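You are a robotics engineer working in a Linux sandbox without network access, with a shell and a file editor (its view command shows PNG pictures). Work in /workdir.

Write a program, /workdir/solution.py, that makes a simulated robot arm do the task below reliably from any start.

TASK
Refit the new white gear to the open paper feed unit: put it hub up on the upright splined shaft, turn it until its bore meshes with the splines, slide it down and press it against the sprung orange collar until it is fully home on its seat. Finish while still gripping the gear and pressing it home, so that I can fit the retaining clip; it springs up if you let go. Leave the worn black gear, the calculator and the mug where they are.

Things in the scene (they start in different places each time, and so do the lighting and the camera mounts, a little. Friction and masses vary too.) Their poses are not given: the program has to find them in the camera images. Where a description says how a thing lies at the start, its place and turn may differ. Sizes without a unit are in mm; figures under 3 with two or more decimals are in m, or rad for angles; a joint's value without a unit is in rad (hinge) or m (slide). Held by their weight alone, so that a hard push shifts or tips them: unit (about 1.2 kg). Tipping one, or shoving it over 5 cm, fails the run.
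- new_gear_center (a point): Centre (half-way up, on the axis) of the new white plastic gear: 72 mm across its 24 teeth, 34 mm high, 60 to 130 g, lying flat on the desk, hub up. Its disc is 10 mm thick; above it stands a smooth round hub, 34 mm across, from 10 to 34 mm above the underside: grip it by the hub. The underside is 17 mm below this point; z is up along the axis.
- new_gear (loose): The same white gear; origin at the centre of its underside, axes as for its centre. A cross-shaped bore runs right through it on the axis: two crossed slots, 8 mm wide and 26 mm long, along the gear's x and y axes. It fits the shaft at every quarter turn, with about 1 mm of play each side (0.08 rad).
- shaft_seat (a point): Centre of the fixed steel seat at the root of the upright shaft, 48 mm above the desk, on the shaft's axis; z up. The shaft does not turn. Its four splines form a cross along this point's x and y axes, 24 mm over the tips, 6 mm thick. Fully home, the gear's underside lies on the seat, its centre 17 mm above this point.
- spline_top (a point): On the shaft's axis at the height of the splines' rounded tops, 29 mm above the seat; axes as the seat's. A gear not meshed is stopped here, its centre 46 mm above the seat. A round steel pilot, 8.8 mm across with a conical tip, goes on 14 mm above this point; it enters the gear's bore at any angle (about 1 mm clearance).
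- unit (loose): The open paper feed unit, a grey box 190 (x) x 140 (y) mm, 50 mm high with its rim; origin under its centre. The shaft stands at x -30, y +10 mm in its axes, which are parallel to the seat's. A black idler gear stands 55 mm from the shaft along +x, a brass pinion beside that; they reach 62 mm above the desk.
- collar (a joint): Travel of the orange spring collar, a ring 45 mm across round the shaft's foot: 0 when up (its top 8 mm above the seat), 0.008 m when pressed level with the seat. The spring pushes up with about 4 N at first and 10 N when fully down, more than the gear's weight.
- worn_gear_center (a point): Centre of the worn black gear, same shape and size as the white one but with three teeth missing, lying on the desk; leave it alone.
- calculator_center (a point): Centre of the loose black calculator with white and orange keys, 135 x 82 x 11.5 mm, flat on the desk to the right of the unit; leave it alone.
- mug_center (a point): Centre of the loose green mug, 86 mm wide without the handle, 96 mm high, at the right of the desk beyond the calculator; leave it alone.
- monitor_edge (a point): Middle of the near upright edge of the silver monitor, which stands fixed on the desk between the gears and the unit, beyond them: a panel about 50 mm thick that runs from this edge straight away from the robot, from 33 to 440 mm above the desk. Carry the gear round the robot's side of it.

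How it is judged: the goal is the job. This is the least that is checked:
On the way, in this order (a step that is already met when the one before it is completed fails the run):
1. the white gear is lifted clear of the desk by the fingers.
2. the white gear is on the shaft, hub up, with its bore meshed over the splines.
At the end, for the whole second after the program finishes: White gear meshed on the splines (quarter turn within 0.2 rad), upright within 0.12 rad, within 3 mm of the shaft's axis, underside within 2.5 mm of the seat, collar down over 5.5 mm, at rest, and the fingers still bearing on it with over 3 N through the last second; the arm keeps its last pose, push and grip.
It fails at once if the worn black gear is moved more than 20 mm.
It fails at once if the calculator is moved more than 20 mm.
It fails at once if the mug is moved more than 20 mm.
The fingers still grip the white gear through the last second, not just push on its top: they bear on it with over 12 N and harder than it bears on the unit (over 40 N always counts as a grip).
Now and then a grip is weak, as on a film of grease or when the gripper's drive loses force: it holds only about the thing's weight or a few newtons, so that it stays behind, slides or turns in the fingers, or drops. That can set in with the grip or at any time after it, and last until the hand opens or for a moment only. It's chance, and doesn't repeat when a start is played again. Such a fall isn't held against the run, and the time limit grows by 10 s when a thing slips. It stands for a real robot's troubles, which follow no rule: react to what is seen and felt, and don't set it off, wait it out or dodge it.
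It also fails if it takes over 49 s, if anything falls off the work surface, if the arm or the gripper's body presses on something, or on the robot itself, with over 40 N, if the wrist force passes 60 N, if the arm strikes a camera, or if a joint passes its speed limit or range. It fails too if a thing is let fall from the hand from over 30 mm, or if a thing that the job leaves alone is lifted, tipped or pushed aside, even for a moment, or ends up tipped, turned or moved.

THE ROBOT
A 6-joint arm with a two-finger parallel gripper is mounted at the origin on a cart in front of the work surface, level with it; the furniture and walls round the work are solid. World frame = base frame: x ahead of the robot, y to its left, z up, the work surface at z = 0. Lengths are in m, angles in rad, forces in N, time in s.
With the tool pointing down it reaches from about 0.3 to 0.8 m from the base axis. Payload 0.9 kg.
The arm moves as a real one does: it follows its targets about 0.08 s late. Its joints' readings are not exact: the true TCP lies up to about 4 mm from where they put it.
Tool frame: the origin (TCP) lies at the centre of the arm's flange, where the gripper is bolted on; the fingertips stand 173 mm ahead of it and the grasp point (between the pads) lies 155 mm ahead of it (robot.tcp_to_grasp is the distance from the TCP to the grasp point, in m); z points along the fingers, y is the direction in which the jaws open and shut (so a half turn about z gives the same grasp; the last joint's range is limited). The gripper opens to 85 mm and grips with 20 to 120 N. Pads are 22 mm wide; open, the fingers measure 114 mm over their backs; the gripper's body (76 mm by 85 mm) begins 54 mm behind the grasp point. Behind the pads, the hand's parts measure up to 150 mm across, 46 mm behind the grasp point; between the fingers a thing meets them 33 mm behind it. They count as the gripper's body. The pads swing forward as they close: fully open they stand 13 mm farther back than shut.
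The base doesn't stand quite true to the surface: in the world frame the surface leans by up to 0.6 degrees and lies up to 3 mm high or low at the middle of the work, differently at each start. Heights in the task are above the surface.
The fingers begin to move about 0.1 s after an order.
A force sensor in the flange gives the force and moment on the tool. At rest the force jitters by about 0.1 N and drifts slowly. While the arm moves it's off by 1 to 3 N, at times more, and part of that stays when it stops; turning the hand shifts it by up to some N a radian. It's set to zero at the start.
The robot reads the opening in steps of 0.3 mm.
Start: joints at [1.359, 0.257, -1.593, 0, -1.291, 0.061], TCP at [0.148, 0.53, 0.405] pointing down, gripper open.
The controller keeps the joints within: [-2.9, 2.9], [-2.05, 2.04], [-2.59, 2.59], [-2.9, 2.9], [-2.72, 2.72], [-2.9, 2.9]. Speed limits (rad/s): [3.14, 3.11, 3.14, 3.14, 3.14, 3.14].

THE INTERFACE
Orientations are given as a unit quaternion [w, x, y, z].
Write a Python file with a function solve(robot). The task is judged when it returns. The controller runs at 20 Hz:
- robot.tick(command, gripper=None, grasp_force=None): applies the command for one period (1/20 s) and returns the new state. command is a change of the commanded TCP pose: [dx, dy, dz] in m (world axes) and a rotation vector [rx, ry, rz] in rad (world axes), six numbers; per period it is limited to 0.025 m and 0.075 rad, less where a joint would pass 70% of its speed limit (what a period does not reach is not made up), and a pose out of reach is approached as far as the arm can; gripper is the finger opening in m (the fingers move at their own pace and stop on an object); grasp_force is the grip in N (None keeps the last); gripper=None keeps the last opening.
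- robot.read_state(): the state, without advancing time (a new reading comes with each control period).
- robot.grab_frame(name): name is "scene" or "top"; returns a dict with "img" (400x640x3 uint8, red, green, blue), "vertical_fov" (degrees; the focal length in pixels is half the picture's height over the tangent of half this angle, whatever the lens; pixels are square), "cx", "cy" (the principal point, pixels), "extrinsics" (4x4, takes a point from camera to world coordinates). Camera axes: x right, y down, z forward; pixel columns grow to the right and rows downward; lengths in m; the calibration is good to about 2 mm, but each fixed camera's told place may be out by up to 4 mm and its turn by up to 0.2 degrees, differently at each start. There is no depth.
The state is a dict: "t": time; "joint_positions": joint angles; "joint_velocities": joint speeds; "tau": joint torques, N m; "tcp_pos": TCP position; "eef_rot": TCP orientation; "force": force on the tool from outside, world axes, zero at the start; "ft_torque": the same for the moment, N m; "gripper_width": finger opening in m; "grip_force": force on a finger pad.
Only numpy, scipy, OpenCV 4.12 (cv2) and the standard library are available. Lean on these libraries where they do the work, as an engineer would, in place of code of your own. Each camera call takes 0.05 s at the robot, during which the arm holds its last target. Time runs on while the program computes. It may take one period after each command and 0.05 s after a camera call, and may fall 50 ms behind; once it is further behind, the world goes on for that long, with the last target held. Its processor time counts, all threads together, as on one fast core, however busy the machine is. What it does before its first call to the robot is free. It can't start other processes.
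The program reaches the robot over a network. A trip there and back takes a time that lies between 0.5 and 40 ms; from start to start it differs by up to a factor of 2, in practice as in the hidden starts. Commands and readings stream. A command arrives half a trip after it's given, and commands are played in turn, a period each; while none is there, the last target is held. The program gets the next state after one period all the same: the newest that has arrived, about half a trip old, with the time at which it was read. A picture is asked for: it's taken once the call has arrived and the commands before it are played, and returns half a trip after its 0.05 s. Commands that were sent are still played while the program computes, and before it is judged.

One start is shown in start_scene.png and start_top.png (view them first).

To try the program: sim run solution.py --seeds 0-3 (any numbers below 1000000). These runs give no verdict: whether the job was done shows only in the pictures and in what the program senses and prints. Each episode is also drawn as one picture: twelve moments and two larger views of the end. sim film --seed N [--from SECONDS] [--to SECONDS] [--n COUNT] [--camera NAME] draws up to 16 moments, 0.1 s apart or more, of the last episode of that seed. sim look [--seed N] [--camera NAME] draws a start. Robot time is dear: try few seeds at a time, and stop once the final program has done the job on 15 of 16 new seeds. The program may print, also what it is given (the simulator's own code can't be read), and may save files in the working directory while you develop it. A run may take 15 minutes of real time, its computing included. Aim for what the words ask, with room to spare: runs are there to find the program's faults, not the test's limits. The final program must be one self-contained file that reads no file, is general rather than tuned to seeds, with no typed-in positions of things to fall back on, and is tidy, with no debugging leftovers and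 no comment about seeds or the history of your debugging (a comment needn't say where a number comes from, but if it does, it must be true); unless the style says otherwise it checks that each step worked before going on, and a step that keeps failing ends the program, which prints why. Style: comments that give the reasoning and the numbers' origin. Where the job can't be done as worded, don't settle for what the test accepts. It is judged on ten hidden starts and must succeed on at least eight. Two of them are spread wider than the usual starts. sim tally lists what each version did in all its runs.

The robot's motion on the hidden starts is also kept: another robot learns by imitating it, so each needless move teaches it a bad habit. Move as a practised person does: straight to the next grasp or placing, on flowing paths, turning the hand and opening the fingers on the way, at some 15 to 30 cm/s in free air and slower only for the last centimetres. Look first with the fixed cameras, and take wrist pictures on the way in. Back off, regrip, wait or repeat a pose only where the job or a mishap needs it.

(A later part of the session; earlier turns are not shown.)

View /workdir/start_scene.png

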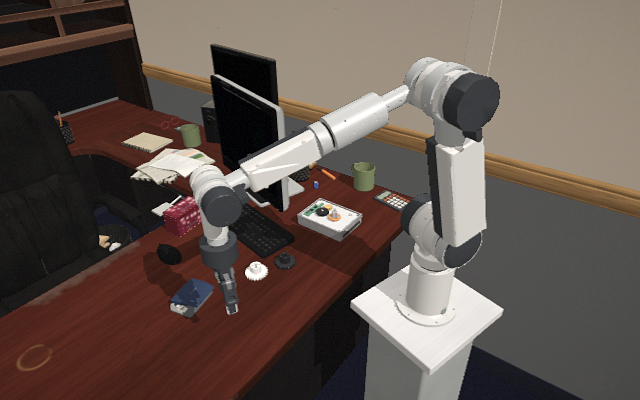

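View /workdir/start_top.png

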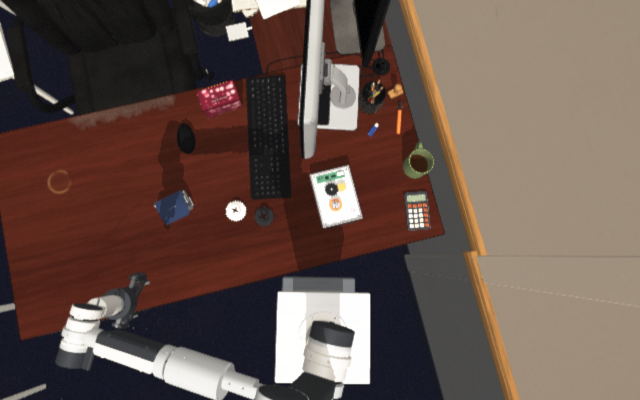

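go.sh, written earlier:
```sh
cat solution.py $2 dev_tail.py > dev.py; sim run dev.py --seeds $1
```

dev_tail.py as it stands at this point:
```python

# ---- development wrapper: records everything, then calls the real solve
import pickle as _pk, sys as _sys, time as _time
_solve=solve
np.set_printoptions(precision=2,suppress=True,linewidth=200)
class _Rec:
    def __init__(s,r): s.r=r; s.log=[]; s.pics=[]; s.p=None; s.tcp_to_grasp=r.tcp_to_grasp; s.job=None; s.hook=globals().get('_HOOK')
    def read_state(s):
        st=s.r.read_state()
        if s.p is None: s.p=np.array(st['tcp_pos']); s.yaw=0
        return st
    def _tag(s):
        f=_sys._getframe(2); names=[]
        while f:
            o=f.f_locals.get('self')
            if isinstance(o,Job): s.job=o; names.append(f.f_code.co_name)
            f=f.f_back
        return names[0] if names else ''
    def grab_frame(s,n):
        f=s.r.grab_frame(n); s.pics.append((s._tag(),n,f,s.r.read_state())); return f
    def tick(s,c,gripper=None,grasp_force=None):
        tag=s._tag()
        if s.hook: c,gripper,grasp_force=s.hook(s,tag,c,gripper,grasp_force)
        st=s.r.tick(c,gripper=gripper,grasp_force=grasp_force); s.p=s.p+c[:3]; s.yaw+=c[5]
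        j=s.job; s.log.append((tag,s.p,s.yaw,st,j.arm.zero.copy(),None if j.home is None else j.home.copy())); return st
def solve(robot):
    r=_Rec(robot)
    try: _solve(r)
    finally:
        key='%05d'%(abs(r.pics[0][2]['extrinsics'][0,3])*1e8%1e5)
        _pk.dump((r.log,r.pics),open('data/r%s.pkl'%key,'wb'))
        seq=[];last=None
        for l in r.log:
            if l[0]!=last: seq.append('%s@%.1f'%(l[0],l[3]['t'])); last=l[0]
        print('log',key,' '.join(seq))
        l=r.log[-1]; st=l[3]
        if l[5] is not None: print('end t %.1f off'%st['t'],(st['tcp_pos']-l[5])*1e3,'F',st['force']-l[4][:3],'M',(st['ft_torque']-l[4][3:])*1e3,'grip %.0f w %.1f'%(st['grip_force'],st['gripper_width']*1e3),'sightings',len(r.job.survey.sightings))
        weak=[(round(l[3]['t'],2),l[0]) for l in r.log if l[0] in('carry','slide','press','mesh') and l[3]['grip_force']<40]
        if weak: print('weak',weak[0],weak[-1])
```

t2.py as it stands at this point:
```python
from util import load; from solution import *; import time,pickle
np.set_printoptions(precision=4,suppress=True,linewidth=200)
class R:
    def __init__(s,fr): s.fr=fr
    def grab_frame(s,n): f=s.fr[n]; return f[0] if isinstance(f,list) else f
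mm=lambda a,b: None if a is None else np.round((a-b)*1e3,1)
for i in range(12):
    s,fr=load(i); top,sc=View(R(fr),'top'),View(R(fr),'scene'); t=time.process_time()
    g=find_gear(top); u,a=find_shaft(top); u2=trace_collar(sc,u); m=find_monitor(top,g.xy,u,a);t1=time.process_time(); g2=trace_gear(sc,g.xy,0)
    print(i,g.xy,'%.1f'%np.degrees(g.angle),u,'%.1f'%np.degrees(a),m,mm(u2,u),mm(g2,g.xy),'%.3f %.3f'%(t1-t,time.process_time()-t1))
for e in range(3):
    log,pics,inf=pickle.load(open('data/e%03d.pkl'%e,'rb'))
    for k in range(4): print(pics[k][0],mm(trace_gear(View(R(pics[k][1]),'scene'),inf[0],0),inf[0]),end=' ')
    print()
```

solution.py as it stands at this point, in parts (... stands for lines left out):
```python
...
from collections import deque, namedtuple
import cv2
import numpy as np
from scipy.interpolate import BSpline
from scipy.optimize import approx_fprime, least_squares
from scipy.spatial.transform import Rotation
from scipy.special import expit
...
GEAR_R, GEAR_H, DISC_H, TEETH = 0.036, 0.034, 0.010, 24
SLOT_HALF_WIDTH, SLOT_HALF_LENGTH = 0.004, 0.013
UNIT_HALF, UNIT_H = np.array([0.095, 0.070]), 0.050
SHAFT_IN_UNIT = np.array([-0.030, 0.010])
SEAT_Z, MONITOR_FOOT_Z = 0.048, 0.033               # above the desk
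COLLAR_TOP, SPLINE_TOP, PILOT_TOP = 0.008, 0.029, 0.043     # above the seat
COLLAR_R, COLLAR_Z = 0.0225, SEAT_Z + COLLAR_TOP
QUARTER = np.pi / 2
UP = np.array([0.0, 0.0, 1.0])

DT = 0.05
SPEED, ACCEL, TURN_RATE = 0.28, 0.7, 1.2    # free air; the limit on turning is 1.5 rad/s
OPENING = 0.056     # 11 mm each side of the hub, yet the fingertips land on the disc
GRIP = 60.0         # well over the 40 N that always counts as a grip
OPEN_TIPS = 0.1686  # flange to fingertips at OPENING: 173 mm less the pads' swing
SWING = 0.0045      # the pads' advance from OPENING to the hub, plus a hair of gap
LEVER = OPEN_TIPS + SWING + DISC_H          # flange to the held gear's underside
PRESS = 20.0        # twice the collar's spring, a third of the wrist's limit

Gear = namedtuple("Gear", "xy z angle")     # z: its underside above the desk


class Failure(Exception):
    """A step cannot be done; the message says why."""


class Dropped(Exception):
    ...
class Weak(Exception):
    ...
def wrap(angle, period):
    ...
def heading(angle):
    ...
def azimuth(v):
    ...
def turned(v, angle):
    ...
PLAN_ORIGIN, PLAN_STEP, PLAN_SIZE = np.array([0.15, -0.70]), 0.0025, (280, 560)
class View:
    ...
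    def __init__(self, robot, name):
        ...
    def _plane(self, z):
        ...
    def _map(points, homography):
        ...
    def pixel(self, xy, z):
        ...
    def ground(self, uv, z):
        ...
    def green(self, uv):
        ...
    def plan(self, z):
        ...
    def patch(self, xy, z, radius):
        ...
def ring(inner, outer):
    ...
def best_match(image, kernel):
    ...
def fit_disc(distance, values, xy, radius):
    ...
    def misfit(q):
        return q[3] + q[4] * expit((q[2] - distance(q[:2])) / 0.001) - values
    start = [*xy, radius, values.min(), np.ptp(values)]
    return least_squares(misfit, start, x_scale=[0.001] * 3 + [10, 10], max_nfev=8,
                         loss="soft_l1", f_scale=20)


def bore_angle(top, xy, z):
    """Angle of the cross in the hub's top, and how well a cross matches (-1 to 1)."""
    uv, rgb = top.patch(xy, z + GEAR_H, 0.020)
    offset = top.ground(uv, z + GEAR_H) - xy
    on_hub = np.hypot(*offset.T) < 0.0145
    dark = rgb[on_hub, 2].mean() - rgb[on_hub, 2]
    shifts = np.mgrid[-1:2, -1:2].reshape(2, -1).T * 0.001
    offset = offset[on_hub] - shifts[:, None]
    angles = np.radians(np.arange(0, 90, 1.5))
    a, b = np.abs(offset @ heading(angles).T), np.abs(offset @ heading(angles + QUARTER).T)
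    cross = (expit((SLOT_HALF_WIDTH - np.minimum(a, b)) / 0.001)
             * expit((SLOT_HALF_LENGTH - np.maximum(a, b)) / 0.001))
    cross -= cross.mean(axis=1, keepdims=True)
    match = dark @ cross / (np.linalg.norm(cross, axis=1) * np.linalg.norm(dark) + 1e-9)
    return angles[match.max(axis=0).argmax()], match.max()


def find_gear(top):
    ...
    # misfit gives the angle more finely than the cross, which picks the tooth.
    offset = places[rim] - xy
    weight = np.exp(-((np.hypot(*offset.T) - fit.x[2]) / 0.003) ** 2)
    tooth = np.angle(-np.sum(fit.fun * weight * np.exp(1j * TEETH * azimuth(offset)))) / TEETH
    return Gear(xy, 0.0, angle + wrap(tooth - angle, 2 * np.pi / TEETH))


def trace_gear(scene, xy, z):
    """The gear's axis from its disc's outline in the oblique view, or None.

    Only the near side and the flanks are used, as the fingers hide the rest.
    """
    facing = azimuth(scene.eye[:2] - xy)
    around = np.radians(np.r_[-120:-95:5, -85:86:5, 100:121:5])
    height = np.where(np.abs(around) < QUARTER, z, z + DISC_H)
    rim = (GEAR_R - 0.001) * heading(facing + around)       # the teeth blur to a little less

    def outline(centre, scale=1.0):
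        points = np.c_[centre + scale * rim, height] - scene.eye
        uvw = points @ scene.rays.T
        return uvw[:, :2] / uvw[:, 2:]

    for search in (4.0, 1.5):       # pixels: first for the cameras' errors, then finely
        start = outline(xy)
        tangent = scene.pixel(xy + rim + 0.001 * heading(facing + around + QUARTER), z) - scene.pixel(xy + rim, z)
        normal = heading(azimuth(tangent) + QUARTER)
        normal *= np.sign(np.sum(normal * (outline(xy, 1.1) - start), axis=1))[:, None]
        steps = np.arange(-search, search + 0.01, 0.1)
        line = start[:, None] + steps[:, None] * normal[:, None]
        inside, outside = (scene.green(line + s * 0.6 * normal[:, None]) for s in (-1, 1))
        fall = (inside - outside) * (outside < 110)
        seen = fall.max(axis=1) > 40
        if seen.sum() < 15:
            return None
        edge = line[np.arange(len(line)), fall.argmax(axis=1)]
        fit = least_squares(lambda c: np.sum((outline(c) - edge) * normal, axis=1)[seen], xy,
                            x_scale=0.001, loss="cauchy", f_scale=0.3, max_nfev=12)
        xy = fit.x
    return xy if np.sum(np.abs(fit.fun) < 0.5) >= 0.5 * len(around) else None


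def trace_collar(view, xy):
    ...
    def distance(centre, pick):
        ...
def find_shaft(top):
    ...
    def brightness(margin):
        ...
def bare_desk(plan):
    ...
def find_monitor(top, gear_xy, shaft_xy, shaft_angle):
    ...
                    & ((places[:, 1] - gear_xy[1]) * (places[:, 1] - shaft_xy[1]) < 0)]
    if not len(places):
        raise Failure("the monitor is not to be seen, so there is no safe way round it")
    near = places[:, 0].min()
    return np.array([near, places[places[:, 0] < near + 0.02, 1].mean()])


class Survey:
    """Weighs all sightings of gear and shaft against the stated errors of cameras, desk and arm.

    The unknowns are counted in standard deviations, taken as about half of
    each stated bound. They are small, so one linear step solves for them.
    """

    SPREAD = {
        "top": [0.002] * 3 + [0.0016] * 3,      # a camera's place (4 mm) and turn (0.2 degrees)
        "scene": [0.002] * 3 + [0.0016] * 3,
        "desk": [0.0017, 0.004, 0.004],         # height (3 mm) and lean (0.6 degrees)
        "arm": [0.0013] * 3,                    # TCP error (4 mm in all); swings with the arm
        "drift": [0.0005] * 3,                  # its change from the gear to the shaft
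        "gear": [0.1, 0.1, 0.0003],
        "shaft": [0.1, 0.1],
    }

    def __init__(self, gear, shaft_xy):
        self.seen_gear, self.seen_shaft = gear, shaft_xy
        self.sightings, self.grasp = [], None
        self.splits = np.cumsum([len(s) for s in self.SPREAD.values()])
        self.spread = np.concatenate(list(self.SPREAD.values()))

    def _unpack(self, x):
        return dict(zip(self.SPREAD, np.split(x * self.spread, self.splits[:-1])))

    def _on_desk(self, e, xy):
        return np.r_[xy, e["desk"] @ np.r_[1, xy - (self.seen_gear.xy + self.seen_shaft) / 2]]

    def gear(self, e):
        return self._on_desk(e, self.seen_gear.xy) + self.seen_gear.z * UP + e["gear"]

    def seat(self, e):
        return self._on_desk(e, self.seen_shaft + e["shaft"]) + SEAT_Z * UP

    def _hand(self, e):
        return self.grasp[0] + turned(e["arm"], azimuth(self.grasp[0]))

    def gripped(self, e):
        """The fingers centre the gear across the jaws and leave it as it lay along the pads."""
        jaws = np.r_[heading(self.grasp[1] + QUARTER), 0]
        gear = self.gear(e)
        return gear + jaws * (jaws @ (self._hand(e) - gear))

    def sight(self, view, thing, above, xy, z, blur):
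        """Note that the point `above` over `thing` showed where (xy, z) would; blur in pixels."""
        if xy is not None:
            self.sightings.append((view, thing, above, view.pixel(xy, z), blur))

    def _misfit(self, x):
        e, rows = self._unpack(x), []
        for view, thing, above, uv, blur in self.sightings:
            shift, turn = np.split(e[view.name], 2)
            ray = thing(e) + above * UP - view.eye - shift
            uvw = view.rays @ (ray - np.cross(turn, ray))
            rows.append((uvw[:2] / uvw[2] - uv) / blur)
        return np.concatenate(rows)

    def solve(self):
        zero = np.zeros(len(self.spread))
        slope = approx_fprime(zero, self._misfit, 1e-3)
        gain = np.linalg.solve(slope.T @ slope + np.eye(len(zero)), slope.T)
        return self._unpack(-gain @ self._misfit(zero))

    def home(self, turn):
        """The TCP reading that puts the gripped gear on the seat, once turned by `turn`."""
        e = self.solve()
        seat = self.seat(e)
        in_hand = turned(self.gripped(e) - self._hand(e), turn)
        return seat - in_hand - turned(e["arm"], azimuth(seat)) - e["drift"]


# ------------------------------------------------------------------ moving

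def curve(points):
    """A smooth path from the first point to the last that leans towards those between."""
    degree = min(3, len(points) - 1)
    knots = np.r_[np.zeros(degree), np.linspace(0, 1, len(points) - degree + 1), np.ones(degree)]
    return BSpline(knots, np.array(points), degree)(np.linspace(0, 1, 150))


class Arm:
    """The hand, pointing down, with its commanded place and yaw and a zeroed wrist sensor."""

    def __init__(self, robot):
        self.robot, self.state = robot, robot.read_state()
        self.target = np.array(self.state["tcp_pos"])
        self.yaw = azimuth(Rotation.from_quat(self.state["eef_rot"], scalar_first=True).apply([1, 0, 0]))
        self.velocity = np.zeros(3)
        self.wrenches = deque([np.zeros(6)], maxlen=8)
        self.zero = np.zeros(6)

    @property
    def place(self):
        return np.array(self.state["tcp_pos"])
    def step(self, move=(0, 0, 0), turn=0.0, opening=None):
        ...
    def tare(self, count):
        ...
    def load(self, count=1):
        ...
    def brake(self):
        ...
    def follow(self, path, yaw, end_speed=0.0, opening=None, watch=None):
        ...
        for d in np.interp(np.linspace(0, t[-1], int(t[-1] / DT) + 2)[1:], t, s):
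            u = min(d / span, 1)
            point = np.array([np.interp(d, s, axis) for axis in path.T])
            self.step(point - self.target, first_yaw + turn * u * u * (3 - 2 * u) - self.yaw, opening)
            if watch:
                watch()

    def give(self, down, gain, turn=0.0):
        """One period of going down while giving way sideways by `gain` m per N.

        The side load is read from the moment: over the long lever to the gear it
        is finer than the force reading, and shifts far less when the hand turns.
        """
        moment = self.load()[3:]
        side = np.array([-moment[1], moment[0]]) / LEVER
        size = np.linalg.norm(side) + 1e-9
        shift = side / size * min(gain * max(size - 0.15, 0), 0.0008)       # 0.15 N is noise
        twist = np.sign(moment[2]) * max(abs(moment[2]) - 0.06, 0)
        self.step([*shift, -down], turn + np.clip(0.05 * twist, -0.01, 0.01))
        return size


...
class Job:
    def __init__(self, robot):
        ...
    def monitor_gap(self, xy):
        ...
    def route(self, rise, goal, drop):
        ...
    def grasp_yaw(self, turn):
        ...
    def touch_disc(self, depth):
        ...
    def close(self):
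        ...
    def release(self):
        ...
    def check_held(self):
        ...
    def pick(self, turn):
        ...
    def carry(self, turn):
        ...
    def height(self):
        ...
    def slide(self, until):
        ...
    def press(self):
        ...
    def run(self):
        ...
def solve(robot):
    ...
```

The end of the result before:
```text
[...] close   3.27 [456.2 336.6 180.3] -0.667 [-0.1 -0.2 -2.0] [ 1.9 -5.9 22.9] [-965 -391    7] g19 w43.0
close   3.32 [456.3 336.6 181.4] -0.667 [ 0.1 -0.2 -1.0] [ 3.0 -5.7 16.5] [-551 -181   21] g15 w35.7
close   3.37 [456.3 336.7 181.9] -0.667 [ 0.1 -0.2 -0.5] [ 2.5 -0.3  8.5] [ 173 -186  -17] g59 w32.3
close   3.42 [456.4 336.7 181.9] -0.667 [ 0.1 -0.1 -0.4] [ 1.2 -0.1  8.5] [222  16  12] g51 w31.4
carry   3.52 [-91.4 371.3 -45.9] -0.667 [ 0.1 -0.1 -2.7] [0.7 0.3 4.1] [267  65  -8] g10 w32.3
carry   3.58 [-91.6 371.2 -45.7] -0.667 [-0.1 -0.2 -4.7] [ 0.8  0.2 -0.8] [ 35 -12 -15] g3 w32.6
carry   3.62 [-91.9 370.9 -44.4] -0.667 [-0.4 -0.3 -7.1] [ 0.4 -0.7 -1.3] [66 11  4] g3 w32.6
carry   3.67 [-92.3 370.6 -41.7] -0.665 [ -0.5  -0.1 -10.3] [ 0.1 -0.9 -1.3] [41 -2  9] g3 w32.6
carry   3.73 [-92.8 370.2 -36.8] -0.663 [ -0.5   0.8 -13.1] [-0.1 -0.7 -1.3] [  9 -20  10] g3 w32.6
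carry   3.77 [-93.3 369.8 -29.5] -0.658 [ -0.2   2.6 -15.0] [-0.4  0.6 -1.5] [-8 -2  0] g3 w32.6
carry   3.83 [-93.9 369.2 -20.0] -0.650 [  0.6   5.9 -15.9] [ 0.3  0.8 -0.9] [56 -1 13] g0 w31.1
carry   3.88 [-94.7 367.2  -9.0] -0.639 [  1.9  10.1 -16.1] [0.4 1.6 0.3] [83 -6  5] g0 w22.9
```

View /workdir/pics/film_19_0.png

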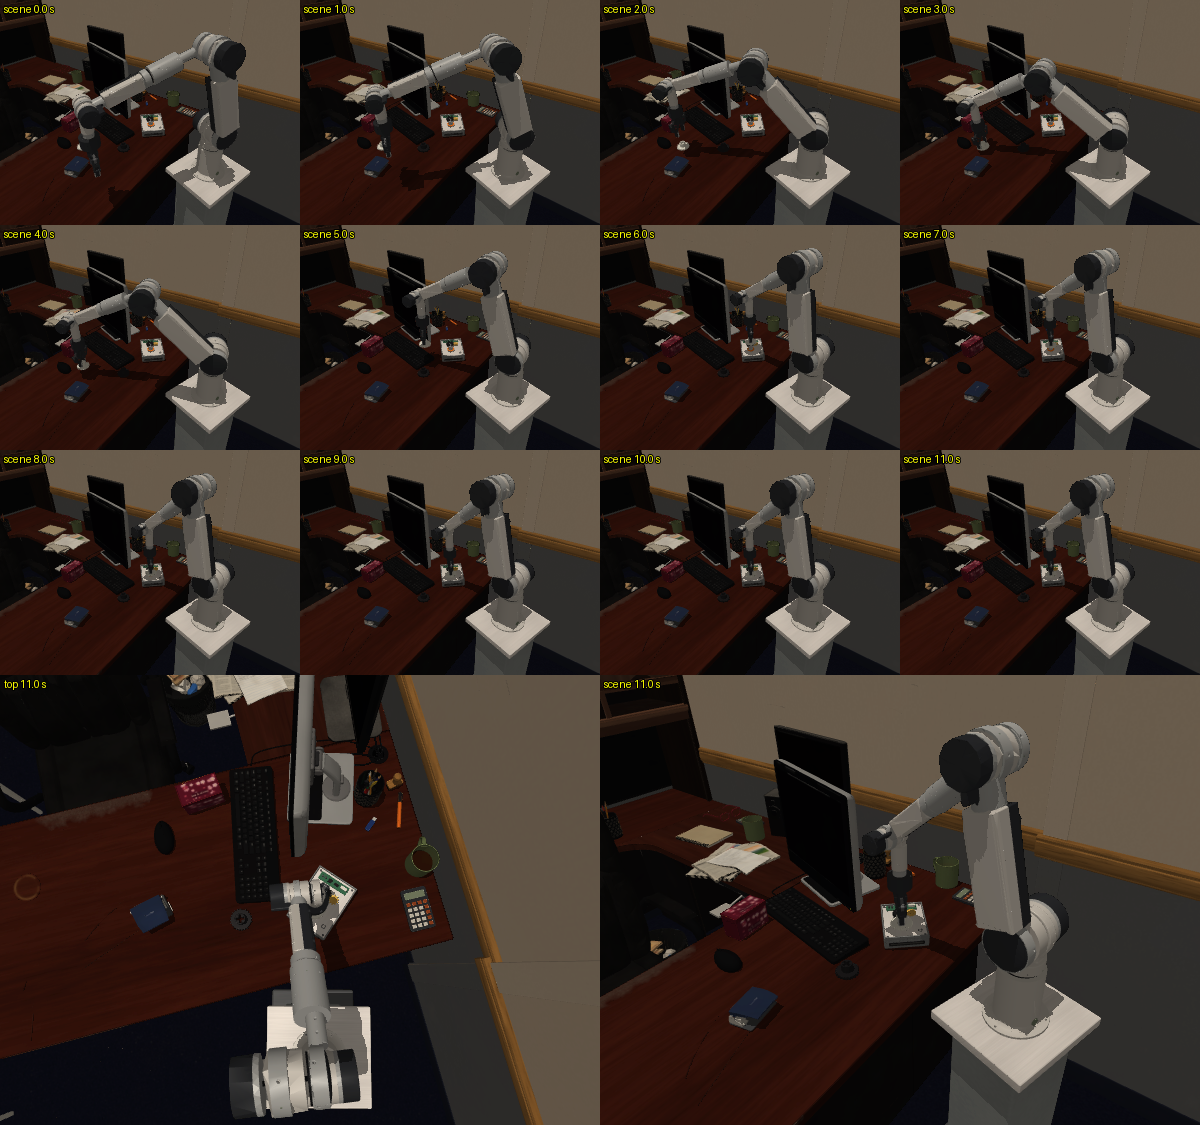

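```bash
cd /workdir; python3 - <<'E'
s=open('solution.py').read()
def between(a,b,new):
    global s
    i=s.index(a); j=s.index(b,i) if b else len(s); s=s[:i]+new+s[j:]
s=s.replace('''Gear = namedtuple("Gear", "xy z angle")     # z: its underside above the desk
''','''# Where the top view puts a gear lying on the desk, the angle of its bore, and
# how far the hub's top stands to one side of the disc (nothing if it lies flat).
Gear = namedtuple("Gear", "xy angle lean")
''')
s=s.replace("SWING = 0.0045 ","SWING = 0.005  ")
between("def bore_angle(","def trace_gear(",'''def cross_template(angle):
    """The dark bore in the white hub, 1 mm a pixel and as soft as the top camera shows it."""
    offset = np.mgrid[-11:12, -11:12].T * 0.001
    a, b = np.abs(offset @ heading(angle)), np.abs(offset @ heading(angle + QUARTER))
    return -(expit((SLOT_HALF_WIDTH - np.minimum(a, b)) / 0.001)
             * expit((SLOT_HALF_LENGTH - np.maximum(a, b)) / 0.001)).astype(np.float32)


CROSSES = {angle: cross_template(angle) for angle in np.radians(np.arange(0, 90, 3))}


def find_bore(top, xy, z, reach):
    """Best cross within `reach` mm of xy at height z: its match (up to 1), angle and offset."""
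    n = 11 + reach
    patch = top.green(top.pixel(xy + np.mgrid[-n:n + 1, -n:n + 1].T * 0.001, z))
    found = []
    for angle, template in CROSSES.items():
        _, match, _, cell = cv2.minMaxLoc(cv2.matchTemplate(patch, template, cv2.TM_CCOEFF_NORMED))
        found.append((match, angle, (np.array(cell) - reach) * 0.001))
    return max(found, key=lambda f: f[0])


def find_gear(top):
    """The white gear in the top view: a white disc, darker all round. None if not seen whole."""
    white = top.plan(DISC_H).min(axis=2) > 120
    xy, score = best_match(white, ring(0.018, 0.031) - ring(0.040, 0.048))
    if score < 0.72:
        return None
    uv, rgb = top.patch(xy, DISC_H, 0.045)
    places = top.ground(uv, DISC_H)
    rim = np.abs(np.hypot(*(places - xy).T) - GEAR_R) < 0.009
    fit = fit_disc(lambda c: np.hypot(*(places[rim] - c).T), rgb[rim, 1], xy, GEAR_R)
    xy = fit.x[:2]
    match, angle, lean = find_bore(top, xy, GEAR_H, 14)
    if match < 0.5:
        return None
    # A tooth lies on each slot's axis, so the ripple that the teeth leave in the
    # misfit gives the angle more finely than the cross, which picks the tooth.
    offset = places[rim] - xy
    weight = np.exp(-((np.hypot(*offset.T) - fit.x[2]) / 0.003) ** 2)
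    tooth = np.angle(-np.sum(fit.fun * weight * np.exp(1j * TEETH * azimuth(offset)))) / TEETH
    return Gear(xy, angle + wrap(tooth - angle, 2 * np.pi / TEETH), lean)


''')
between("class Survey:","# ------------------------------------------------------------------ moving",'''class Survey:
    """Weighs all that was seen and felt against the stated errors of cameras, desk and arm.

    Points are functions of the unknown errors `e`. The spreads are about half
    of each stated bound. All errors are small, so one linear step finds them.
    """

    def __init__(self, shaft_xy):
        self.shaft_xy = shaft_xy
        camera = [0.002] * 3 + [0.0016] * 3     # its place (4 mm) and turn (0.2 degrees)
        self.spreads = {
            "top": camera,
            "scene": camera,
            "desk": [0.002, 0.004, 0.004],      # height (3 mm) and lean (0.6 degrees)
            "arm": [0.0013] * 3,                # TCP error (4 mm in all); it swings with the arm
            "shaft": [0.1, 0.1],
        }
        self.misfits = []
        self.errors = {name: np.zeros(len(s)) for name, s in self.spreads.items()}

    def on_desk(self, e, xy):
        return np.r_[xy, e["desk"] @ np.r_[1, xy - self.shaft_xy]]

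    def seat(self, e):
        return self.on_desk(e, self.shaft_xy + e["shaft"]) + SEAT_Z * UP

    def new_gear(self, xy, flat=True):
        """The gear's underside wherever it lies now: near xy, flat on the desk or on something."""
        name = f"gear{len(self.spreads)}"
        self.spreads[name] = [0.1, 0.1, 0.0003 if flat else 0.03]
        self.errors[name] = np.zeros(3)
        return lambda e: self.on_desk(e, xy) + e[name]

    @staticmethod
    def hand(e, reading):
        return reading + turned(e["arm"], azimuth(reading))

    def gripped(self, gear, reading, yaw):
        """The fingers centre the gear across the jaws and leave it as it lay along the pads."""
        jaws = np.r_[heading(yaw + QUARTER), 0]

        def place(e):
            lying = gear(e)
            return lying + jaws * (jaws @ (self.hand(e, reading) - lying))
        return place

    @staticmethod
    def _pixel(e, view, point):
        ray = point - view.eye - e[view.name][:3]
        uvw = view.rays @ (ray - np.cross(e[view.name][3:], ray))
        return uvw[:2] / uvw[2]

    def saw(self, view, thing, above, uv, blur):
        """The point `above` over `thing` showed at pixel uv, to within `blur` pixels."""
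        self.misfits.append(lambda e: (self._pixel(e, view, thing(e) + above * UP) - uv) / blur)

    def touched(self, gear, reading):
        """The open fingertips met the disc; their length is known to about 1.5 mm."""
        self.misfits.append(lambda e: [(self.hand(e, reading)[2] - OPEN_TIPS - DISC_H - gear(e)[2]) / 0.0015])

    def expect(self, view, thing, z):
        """Where the view, taken at its word, would put the thing if it lay at height z."""
        return view.ground(self._pixel(self.errors, view, thing(self.errors)), z)

    def solve(self):
        spread = np.concatenate(list(self.spreads.values()))
        ends = np.cumsum([0] + [len(s) for s in self.spreads.values()])

        def unpack(x):
            x = x * spread
            return {name: x[a:b] for name, a, b in zip(self.spreads, ends, ends[1:])}

        def misfit(x):
            e = unpack(x)
            return np.concatenate([m(e) for m in self.misfits])

        zero = np.zeros(len(spread))
        slope = approx_fprime(zero, misfit, 1e-3)
        self.errors = unpack(np.linalg.solve(slope.T @ slope + np.eye(len(zero)), -slope.T @ misfit(zero)))

    def reading(self, point):
        """What the arm reads when its TCP is truly at the point."""
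        return point - turned(self.errors["arm"], azimuth(point))

    def in_hand(self, thing, reading):
        return thing(self.errors) - self.hand(self.errors, reading)


''')
between("    def give(self",None,'''    def glide(self, *points):
        self.follow(curve([self.target, *points]), self.yaw)

    def give(self, down, gain, turn=0.0):
        """One period of going down while giving way sideways by `gain` m per N; the side load.

        It is read from the moment: over the long lever to the gear that is finer
        than the force reading, and shifts far less when the hand turns.
        """
        load = self.load()
        side = np.array([-load[4], load[3]]) / LEVER
        size = np.linalg.norm(side) + 1e-9
        excess = max(size - 0.15 - 0.2 * max(load[2], 0), 0)        # beyond noise and friction
        shift = side / size * min(gain * excess, 0.0008)
        # The joints stick for a moment when they reverse; don't run far ahead of them.
        lead = (self.target - self.place)[:2]
        if lead @ side / size > 0.002:
            shift *= 0
        twist = np.sign(load[5]) * max(abs(load[5]) - 0.08, 0)
        self.step([*shift, -down], turn + np.clip(0.05 * twist, -0.01, 0.01))
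        return size

    def lead(self):
        """How far the target lies below the hand."""
        return self.place[2] - self.target[2]

    def feel_down(self, depth, force, watch=None):
        """Creep down until the push jumps by `force`; False if it doesn't within `depth`."""
        floor = self.target[2] - depth
        while self.target[2] > floor:
            earlier = np.median(self.wrenches, axis=0)
            self.step(-0.0008 * UP)     # a hard stop met at 16 mm/s peaks near 20 N
            if self.wrenches[-1][2] - earlier[2] > force:
                self.zero = earlier
                return True
            if watch:
                watch()
        return False

    def open(self):
        for _ in range(14):
            self.step(opening=OPENING)
            if self.state["gripper_width"] > OPENING - 0.002:
                break

    def on_hub(self):
        """The 34 mm hub reads about 32 mm when squeezed."""
        return 0.028 < self.state["gripper_width"] < 0.037

    def firm(self):
        return self.on_hub() and self.state["grip_force"] > 0.7 * GRIP

    def close(self):
        """Shut the fingers; whether they then hold the hub firmly."""
        count = 0
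        for _ in range(12):
            self.step(opening=0.0)
            count = count + 1 if self.firm() else 0
            if count == 2:
                return True
        return False


# ------------------------------------------------------------------ the job

class Job:
    """Each step checks its result and returns the step to take next, or None when done."""

    def __init__(self, robot):
        self.robot, self.arm = robot, Arm(robot)
        top, scene = View(robot, "top"), View(robot, "scene")
        gear = find_gear(top)
        if gear is None:
            raise Failure("the white gear is not to be seen")
        self.shaft, self.spline_angle = find_shaft(top)
        self.monitor = find_monitor(top, gear.xy, self.shaft, self.spline_angle)
        self.clutter = (~bare_desk(top.plan(2 * DISC_H))).astype(np.uint8)
        cv2.circle(self.clutter, np.rint((gear.xy - PLAN_ORIGIN) / PLAN_STEP).astype(int),
                   round(0.042 / PLAN_STEP), 0, -1)         # the gear is not in its own way

        survey = self.survey = Survey(self.shaft)
        survey.saw(top, survey.seat, COLLAR_TOP, top.pixel(self.shaft, COLLAR_Z), 0.15)
        aslant = trace_collar(scene, self.shaft)
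        if aslant is not None:
            survey.saw(scene, survey.seat, COLLAR_TOP, scene.pixel(aslant, COLLAR_Z), 0.25)
        self.gear = survey.new_gear(gear.xy)
        survey.saw(top, self.gear, DISC_H, top.pixel(gear.xy, DISC_H), 0.12)
        survey.solve()

        self.bore_angle = gear.angle    # of the gear where it lies
        self.flat = True                # it lies flat on the desk
        self.grasp = None               # TCP reading and yaw at the last grasp on the desk
        self.home = None                # TCP reading with the gear fully home
        self.mishaps = 0

    def run(self):
        step = self.reach
        while step:
            try:
                step = step()
            except Dropped:
                self.mishap("the gear slipped out of the fingers")
                self.arm.brake()
                step = self.regrip if self.over_shaft() else self.search
            except Weak:
                self.mishap("the grip went weak")
                step = self.set_down

    def mishap(self, what):
        self.mishaps += 1
        if self.mishaps > 6:
            raise Failure(f"too many mishaps; the last: {what}")
        print(f"{self.arm.state['t']:.1f} s: {what}")

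    # ---- where things stand

    def turn(self):
        """The least turn that brings the bore into line with the splines."""
        return wrap(self.spline_angle - self.bore_angle, QUARTER)

    def height(self):
        """The held gear's underside above the seat."""
        return self.arm.place[2] - self.home[2]

    def over_shaft(self, within=0.012):
        return np.linalg.norm((self.arm.place - self.home)[:2]) < within

    def check_held(self):
        if self.arm.state["gripper_width"] < 0.027:
            raise Dropped

    def check_firm(self):
        """Close to the shaft, the shaft is the nearest place to rest a weakly held gear."""
        self.check_held()
        if not self.arm.firm() and not self.over_shaft(0.06):
            raise Weak

    def monitor_gap(self, xy):
        """Distance from the monitor's middle plane, which runs on from its edge along x."""
        offset = xy - self.monitor
        return np.hypot(np.minimum(offset[..., 0], 0), offset[..., 1])

    def route(self, rise, goal, drop):
        """Up by `rise`, across, and down by `drop` onto the goal, round the monitor if need be."""
        start = self.arm.target
        out = [start, start + rise / 2 * UP, start + rise * UP] if rise else [start]
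        into = [goal + drop * UP, goal + drop / 2 * UP, goal]
        # The wrist stands 85 mm out and the panel 25 mm; 30 mm more is margin.
        room = min(0.14, self.monitor_gap(start[:2]) - 0.003, self.monitor_gap(goal[:2]) - 0.003)
        for detour in np.arange(0, 0.3, 0.015):
            path = curve([*out, (out[-1] + into[0]) / 2 - [detour, 0, 0], *into])
            if self.monitor_gap(path[:, :2]).min() >= room:
                return path
        raise Failure("there is no way round the monitor")

    def grasp_yaw(self, xy):
        """The hub is round, so take the yaw that keeps the fingers clear and the wrist easy."""
        arm = self.arm
        easy = arm.yaw + azimuth(xy) - azimuth(arm.target)      # the last joint need not move
        yaws = azimuth(xy) + np.radians(np.arange(-90, 90, 5))
        out, across = np.mgrid[0.044:0.075:0.004, -0.016:0.017:0.004].reshape(2, -1, 1)
        out, across = np.r_[out, -out], np.r_[across, across]
        fingers = xy + out * heading(yaws + QUARTER)[:, None] + across * heading(yaws)[:, None]
        cells = ((fingers - PLAN_ORIGIN) / PLAN_STEP).astype(np.float32)
        weight = np.exp(-np.abs(out[:, 0]) / 0.012)
        crowding = cv2.remap(self.clutter, cells, None, cv2.INTER_NEAREST) @ weight / weight.sum()
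        # At the shaft, the knuckles (75 mm out) must also keep off the monitor.
        knuckle = 0.075 * heading(yaws + self.turn() + QUARTER)
        squeeze = np.maximum(0.06 - self.monitor_gap(self.shaft + np.stack([knuckle, -knuckle])).min(axis=0), 0)
        return yaws[np.argmin(20 * crowding + 50 * squeeze + 0.3 * (yaws - easy) ** 2)]

    def sight_gear(self, thing, blur=0.2):
        """Take a scene picture and add the gear in it to the survey; whether it was there."""
        scene = View(self.robot, "scene")
        z = thing(self.survey.errors)[2]
        xy = trace_gear(scene, self.survey.expect(scene, thing, z), z)
        if xy is not None:
            self.survey.saw(scene, thing, 0, scene.pixel(xy, z), blur)
        return xy is not None

    def touch_disc(self, depth, force):
        """Feel for the disc with the open fingers, and make room for their swing as they close."""
        arm = self.arm
        if not arm.feel_down(depth, force):
            return None
        touch = arm.place
        arm.step((arm.lead() + SWING) * UP)
        for _ in range(2):      # the fingers, slow to start, then keep behind the rising arm
            arm.step()
        return touch

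    # ---- the steps of the job

    def reach(self, rise=0.0, hub=(0, 0, 0)):
        """To 10 mm above the disc, as desk and arm together may be 7 mm out."""
        goal = self.survey.reading(self.gear(self.survey.errors)) + hub + (DISC_H + OPEN_TIPS + 0.010) * UP
        drop = np.clip(self.arm.target[2] + rise - goal[2], 0.01, 0.12)
        self.arm.follow(self.route(rise, goal, drop), self.grasp_yaw(goal[:2]), 0.016, OPENING)
        return self.pick

    def pick(self):
        arm, survey = self.arm, self.survey
        touch = self.touch_disc(0.045, 5.0)
        if touch is None:
            raise Failure("the fingers found nothing where the gear was seen")
        arm.step(opening=0.0)
        if self.flat:
            self.sight_gear(self.gear)      # before the fingers move
        closed = arm.close()
        self.grasp = arm.place, arm.yaw
        if not closed:
            self.mishap("the fingers did not get a firm hold on the hub")
            if not arm.on_hub():
                return self.search
            arm.open()
            self.gear = survey.new_gear(self.gear(survey.errors)[:2], self.flat)
            return self.pick
        if not self.flat:
            return self.move_to_desk
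        survey.touched(self.gear, touch)
        self.gear = survey.gripped(self.gear, *self.grasp)
        self.sight_gear(self.gear)
        survey.solve()
        in_hand = turned(survey.in_hand(self.gear, self.grasp[0]), self.turn())
        self.home = survey.reading(survey.seat(survey.errors) - in_hand)
        return self.carry

    def carry(self):
        """Up out of the clutter, low across the desk, and down towards the pilot."""
        arm = self.arm
        path = self.route(0.065, self.home + (PILOT_TOP + 0.014) * UP, 0.03)
        arm.follow(path, arm.yaw + self.turn(), 0.024, watch=self.check_firm)
        for _ in range(6):      # the wrist's reading settles at a steady creep
            arm.step(-0.0012 * UP)
            self.check_held()
        arm.tare(4)
        return self.thread

    def slide(self):
        """Go down, giving way sideways; whether the gear got well onto the splines."""
        arm, side, stalled = self.arm, 0.0, 0
        for _ in range(160):
            if self.height() < SPLINE_TOP - 0.009:
                return True
            self.check_held()
            push = arm.load()[2]
            down = np.interp(push, [1.5, 4, 7, 20], [0.0012 / (1 + side / 1.5), 0.0002, 0, -0.0003])
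            if push > 7:        # a hard stop: take back what the lagging arm has yet to go
                down = min(down, 0.0008 - arm.lead())
            side = arm.give(down, 0.00025 if self.height() > SPLINE_TOP - 0.004 else 0.0001)
            stalled = stalled + 1 if push > 3.5 else 0
            if stalled > 8:
                break
        return False

    def thread(self):
        """Over the pilot and the splines. The height of a stop tells which of them is in the way."""
        hops = sweeps = 0
        while not self.slide():
            on_pilot = self.height() < (SPLINE_TOP + PILOT_TOP) / 2
            if on_pilot and not self.arm.firm():
                self.mishap("the grip went weak")
                return self.regrip
            # A gear that has slid in the fingers stops higher, so try the other cure too.
            if sweeps < 1 + on_pilot and (on_pilot or hops >= 2):
                sweeps += 1
                if not self.sweep() and on_pilot:
                    self.mishap("the gear did not mesh")
                    return self.regrip
            elif hops < 3:
                hops += 1
                self.hop()
            else:
                self.mishap("the gear did not go onto the shaft")
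                return self.move_to_desk
        return self.press

    def hop(self):
        """The pilot's tip is under the gear: find where from the wrench, and move over it."""
        arm = self.arm
        for _ in range(16):
            arm.step(np.clip(0.00003 * (arm.load()[2] - 15), -0.0003, 0.0003) * UP)
        self.check_held()
        pressed = arm.load(6)
        arm.glide(arm.place + 0.007 * UP)
        for _ in range(9):
            arm.step()
        fx, fy, fz, mx, my, _ = pressed - arm.load(5)
        arm.tare(5)
        tip = np.array([-my - LEVER * fx, mx - LEVER * fy, 0]) / max(fz, 5)
        shift = tip * min(1, 0.012 / np.linalg.norm(tip))
        for _ in range(8):
            arm.step(shift / 8)
            if np.linalg.norm(arm.load()[3:5]) > 2.5 * LEVER:       # the pilot is in the bore already
                break

    def sweep(self):
        """Turn under a light push until the gear drops: a little one way, then a quarter turn back."""
        arm, top = self.arm, self.height()
        # At 0.35 rad/s the 0.16 rad of play lasts three times the arm's reaction time.
        way = 1.0 if arm.state["joint_positions"][5] < 0 else -1.0
        for turn in way * np.r_[np.full(14, 0.0175), np.full(8, -0.03), np.full(90, -0.0175)]:
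            self.check_held()
            load = arm.load()
            if self.height() < top - 0.002 or abs(load[5]) > 0.3:
                return True
            down = np.clip(0.00005 * (6 - load[2]), -0.0003, 0.0003)
            arm.give(down, 0.0001, turn if load[2] > 2 else turn / 4)
        return False

    def press(self):
        """Against the collar, then onto the seat until the push holds steady."""
        arm, collar, steady = self.arm, None, 0
        for _ in range(120):
            self.check_held()
            push = arm.load()[2]
            if not arm.firm() and push > 2.5:
                self.mishap("the grip went weak")
                return self.regrip
            collar = None if push < 2 else collar or self.height()
            down = np.interp(push, [1, 4, 11, 14, PRESS, 40], [0.0013, 0.0007, 0.0005, 0.00012, 0, -0.0003])
            arm.give(down, 0.00005 if push < 12 else 0)
            steady = steady + 1 if PRESS - 3 < push < PRESS + 10 else 0
            if steady == 6:
                # Home is a hard stop after the collar's 8 mm, less the first, which passes unfelt.
                if collar - self.height() > 0.0055 or self.height() < 0.002:
                    return None
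                break
        self.mishap("the gear stuck short of its seat")
        return self.regrip

    # ---- after a mishap

    def regrip(self):
        """Take a fresh hold of the gear while the shaft keeps it in place."""
        arm = self.arm
        if self.height() < COLLAR_TOP + 0.002:      # let the spring up first
            arm.glide(np.r_[arm.place[:2], self.home[2] + COLLAR_TOP + 0.002])
        arm.open()
        for _ in range(4):
            arm.step()
        if self.touch_disc(self.height() + 0.002, 2.2) is not None and arm.close():
            return self.thread
        self.mishap("no firm hold on the gear at the shaft")
        return self.regrip if arm.on_hub() else self.search

    def move_to_desk(self):
        self.arm.follow(curve([self.arm.target, self.arm.target + 0.05 * UP]), self.arm.yaw, watch=self.check_held)
        return self.set_down

    def set_down(self):
        """Put the gear back, or on the nearest bare stretch of desk, and let go of it."""
        arm, survey = self.arm, self.survey
        arm.brake()
        self.check_held()
        here, (picked, yaw) = arm.target, self.grasp
        room = cv2.distanceTransform(1 - self.clutter, cv2.DIST_L2, 5) * PLAN_STEP
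        spots = PLAN_ORIGIN + PLAN_STEP * np.argwhere(room > GEAR_R + 0.022)[:, ::-1]
        spots = spots[(np.abs(np.hypot(*spots.T) - 0.52) < 0.18) & (self.monitor_gap(spots) > 0.14)]
        if self.flat:
            spots = np.r_[spots, [picked[:2]]]
        xy = spots[np.argmin(np.hypot(*(spots - here[:2]).T))]
        level = survey.reading(survey.on_desk(survey.errors, xy))[2] + LEVER
        # Slow down early by as much as the gear may have slid in the fingers.
        goal = np.r_[xy, min(level + 0.022, here[2])]
        if np.linalg.norm(goal - here) > 0.003:
            arm.follow(self.route(0, goal, here[2] - goal[2] + 0.002), arm.yaw, 0.016, watch=self.check_held)
        arm.feel_down(arm.target[2] - level + 0.003, 4.0, self.check_held)
        arm.step(arm.lead() * UP)
        arm.open()
        if not self.flat:
            return self.search
        self.gear = survey.new_gear(xy)
        self.bore_angle += arm.yaw - yaw
        return self.pick

    def search(self):
        """Find the gear anew, swinging the arm out of the top camera's way if need be."""
        arm, survey = self.arm, self.survey
        for swing in (0, -0.5, 1.0):
            if swing:
                radius = min(np.hypot(*arm.target[:2]), self.monitor[0] - 0.18)
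                aside = np.r_[radius * heading(azimuth(arm.target) + swing), 0.33]
                arm.follow(self.route(max(0.3 - arm.target[2], 0), aside, 0), arm.yaw + swing, opening=OPENING)
                arm.step()
            else:
                arm.open()
            top = View(self.robot, "top")
            gear = find_gear(top)
            if gear is not None:
                break
        else:
            raise Failure("the fallen gear is not to be seen")
        self.bore_angle = gear.angle
        cell = np.rint((gear.xy - PLAN_ORIGIN) / PLAN_STEP).astype(int)
        under = cv2.filter2D(self.clutter.astype(np.float32), -1, ring(0, 0.030))[cell[1], cell[0]]
        self.flat = np.linalg.norm(gear.lean) < 0.004 and under < 0.15
        self.gear = survey.new_gear(gear.xy, self.flat)
        survey.saw(top, self.gear, DISC_H, top.pixel(gear.xy, DISC_H), 0.12 if self.flat else 0.5)
        survey.solve()
        if self.flat:
            return self.reach(max(0.27 - arm.target[2], 0))
        # It rests on something: keep the fingers above that, and aim half-way up the leaning hub.
        return self.reach(max(0.30 - arm.target[2], 0), np.r_[gear.lean / 2, 0.03])


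def solve(robot):
    try:
        Job(robot).run()
        print("The gear is home and held there.")
    except Failure as why:
        print("Stopped:", why)
''')
open('solution.py','w').write(s)
t=open('dev_tail.py').read()
t=t.replace("len(r.job.survey.sightings)","len(r.job.survey.misfits)").replace("names.append(f.f_code.co_name)","names.append(f.f_code.co_name) if f.f_code.co_name not in('run','check_held') else 0")
t=t.replace("    try: _solve(r)\n","    try:\n        _solve(r)\n        if globals().get('_TAIL',1):\n            for _ in range(20): r.tick(np.zeros(6))\n")
t=t.replace("('carry','slide','press','mesh')","('carry','slide','press','sweep')")
open('dev_tail.py','w').write(t)
t=open('t2.py').read().replace("'%.1f'%np.degrees(g.angle)","'%.1f'%np.degrees(g.angle),g.lean*1e3,'%.2f %.0f'%(lambda r:(r[0],np.degrees(r[1])))(find_bore(top,g.xy,.034,14))")
open('t2.py','w').write(t)
E
python3 t2.py | head -12; sh go.sh 4-7
```

```text
0 [0.5877 0.4225] 34.3 [1. 0.] 0.80 36 [0.4517 0.0169] -33.0 [0.62   0.0632] [-9.6 -0.6] None 0.085 0.009
1 [0.4828 0.396 ] 75.5 [0. 0.] 0.87 75 [ 0.4611 -0.0659] 30.0 [0.615  0.0686] [ 1.3 -0.3] None 0.073 0.007
2 [0.4577 0.3343] 25.1 [0. 0.] 0.83 24 [ 0.5471 -0.0348] -27.5 [0.6225 0.0645] [-10.8  10.7] [-4.8  3.7] 0.073 0.007
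3 [0.4989 0.3682] 44.0 [0. 0.] 0.80 45 [ 0.4492 -0.1329] 5.5 [0.6175 0.0608] [2.3 4.1] None 0.065 0.008
4 [0.5812 0.4111] 44.1 [0. 0.] 0.87 42 [ 0.4884 -0.0769] -29.0 [0.615  0.0636] [ 8.3 -2.3] None 0.065 0.008
5 [0.3617 0.241 ] 81.3 [0. 0.] 0.90 81 [ 0.4081 -0.094 ] -15.0 [0.62   0.0623] [4.7 1.7] [ 7.1 -0.4] 0.066 0.008
6 [0.4354 0.2568] 29.0 [1. 0.] 0.89 27 [ 0.4473 -0.0758] -8.5 [0.62   0.0632] [ 7.5 -0.9] [ 9.  -1.2] 0.066 0.008
7 [0.5607 0.3517] 85.1 [0. 0.] 0.91 87 [ 0.5028 -0.0377] -18.5 [0.6225 0.0629] [-7.2  1.7] None 0.069 0.007
8 [0.3688 0.2647] 87.6 [0. 0.] 0.91 87 [ 0.4127 -0.1043] 20.0 [0.62   0.0625] [ 9.  -2.5] [10.2 -1.9] 0.082 0.008
9 [0.442  0.3405] 48.7 [0. 0.] 0.89 51 [ 0.4649 -0.0184] 18.5 [0.625  0.0655] [-8.4  3.2] [-5.9  1.5] 0.074 0.011
10 [0.4946 0.3372] 69.1 [0. 0.] 0.80 69 [ 0.4548 -0.0663] -24.5 [0.6175 0.0663] [ 0.8 -2.8] [ 5.5 -2.9] 0.068 0.011
11 [0.398  0.3889] 39.8 [0. 0.] 0.89 39 [ 0.4494 -0.0826] -31.5 [0.61   0.0636] [-0.5  4.6] [-1.6  3.7] 0.080 0.009
seed 4: ran (11.93 s, 0.07 s of it while the program computed)
  peaks (forces smoothed over 0.04 s; joint_speed as a share of its limit): {'wrist_N': 21.51, 'joint_speed': 0.26}
  printed:
    The gear is home and held there.
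    log 05702 reach@0.2 touch_disc@2.6 pick@3.6 carry@4.0 slide@6.8 press@8.3 @9.7
    end t 10.6 off [-0.07  0.09 -0.12] F [-4.87  0.9  22.11] M [ 331.13 1036.27   20.4 ] grip 63 w 32.0 sightings 6
seed 5: ran (11.22 s, 0.07 s of it while the program computed)
  peaks (forces smoothed over 0.04 s; joint_speed as a share of its limit): {'wrist_N': 25.31, 'joint_speed': 0.22}
  printed:
    The gear is home and held there.
    log 60064 reach@0.2 touch_disc@2.3 pick@3.2 carry@3.6 slide@5.9 press@7.5 @9.0
    end t 9.9 off [ 0.31 -1.02 -2.41] F [-3.49  4.65 25.99] M [980.98 851.8    3.08] grip 62 w 31.4 sightings 6
seed 6: ran (11.24 s, 0.08 s of it while the program computed)
  peaks (forces smoothed over 0.04 s; joint_speed as a share of its limit): {'wrist_N': 22.83, 'joint_speed': 0.2}
  printed:
    The gear is home and held there.
    log 53932 reach@0.2 touch_disc@2.4 pick@3.3 carry@3.7 slide@5.9 press@7.6 @9.0
    end t 9.9 off [-1.07 -2.15 -0.22] F [-4.02  1.53 23.63] M [137.15 953.45  16.83] grip 63 w 32.3 sightings 6
seed 7: ran (11.33 s, 0.07 s of it while the program computed)
  peaks (forces smoothed over 0.04 s; joint_speed as a share of its limit): {'wrist_N': 21.39, 'joint_speed': 0.22}
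  printed:
    The gear is home and held there.
    log 78953 reach@0.2 touch_disc@2.6 pick@3.3 carry@3.7 slide@6.2 press@7.6 @9.1
    end t 10.0 off [-0.07  0.13 -0.87] F [-4.06  2.4  21.66] M [696.24 918.36 -15.89] grip 63 w 31.7 sightings 6
seed 4 drawn, picture: /workdir/pics/film_23_4.png
seed 5 drawn, picture: /workdir/pics/film_23_5.png
seed 6 drawn, picture: /workdir/pics/film_23_6.png
seed 7 drawn, picture: /workdir/pics/film_23_7.png
4 run
```

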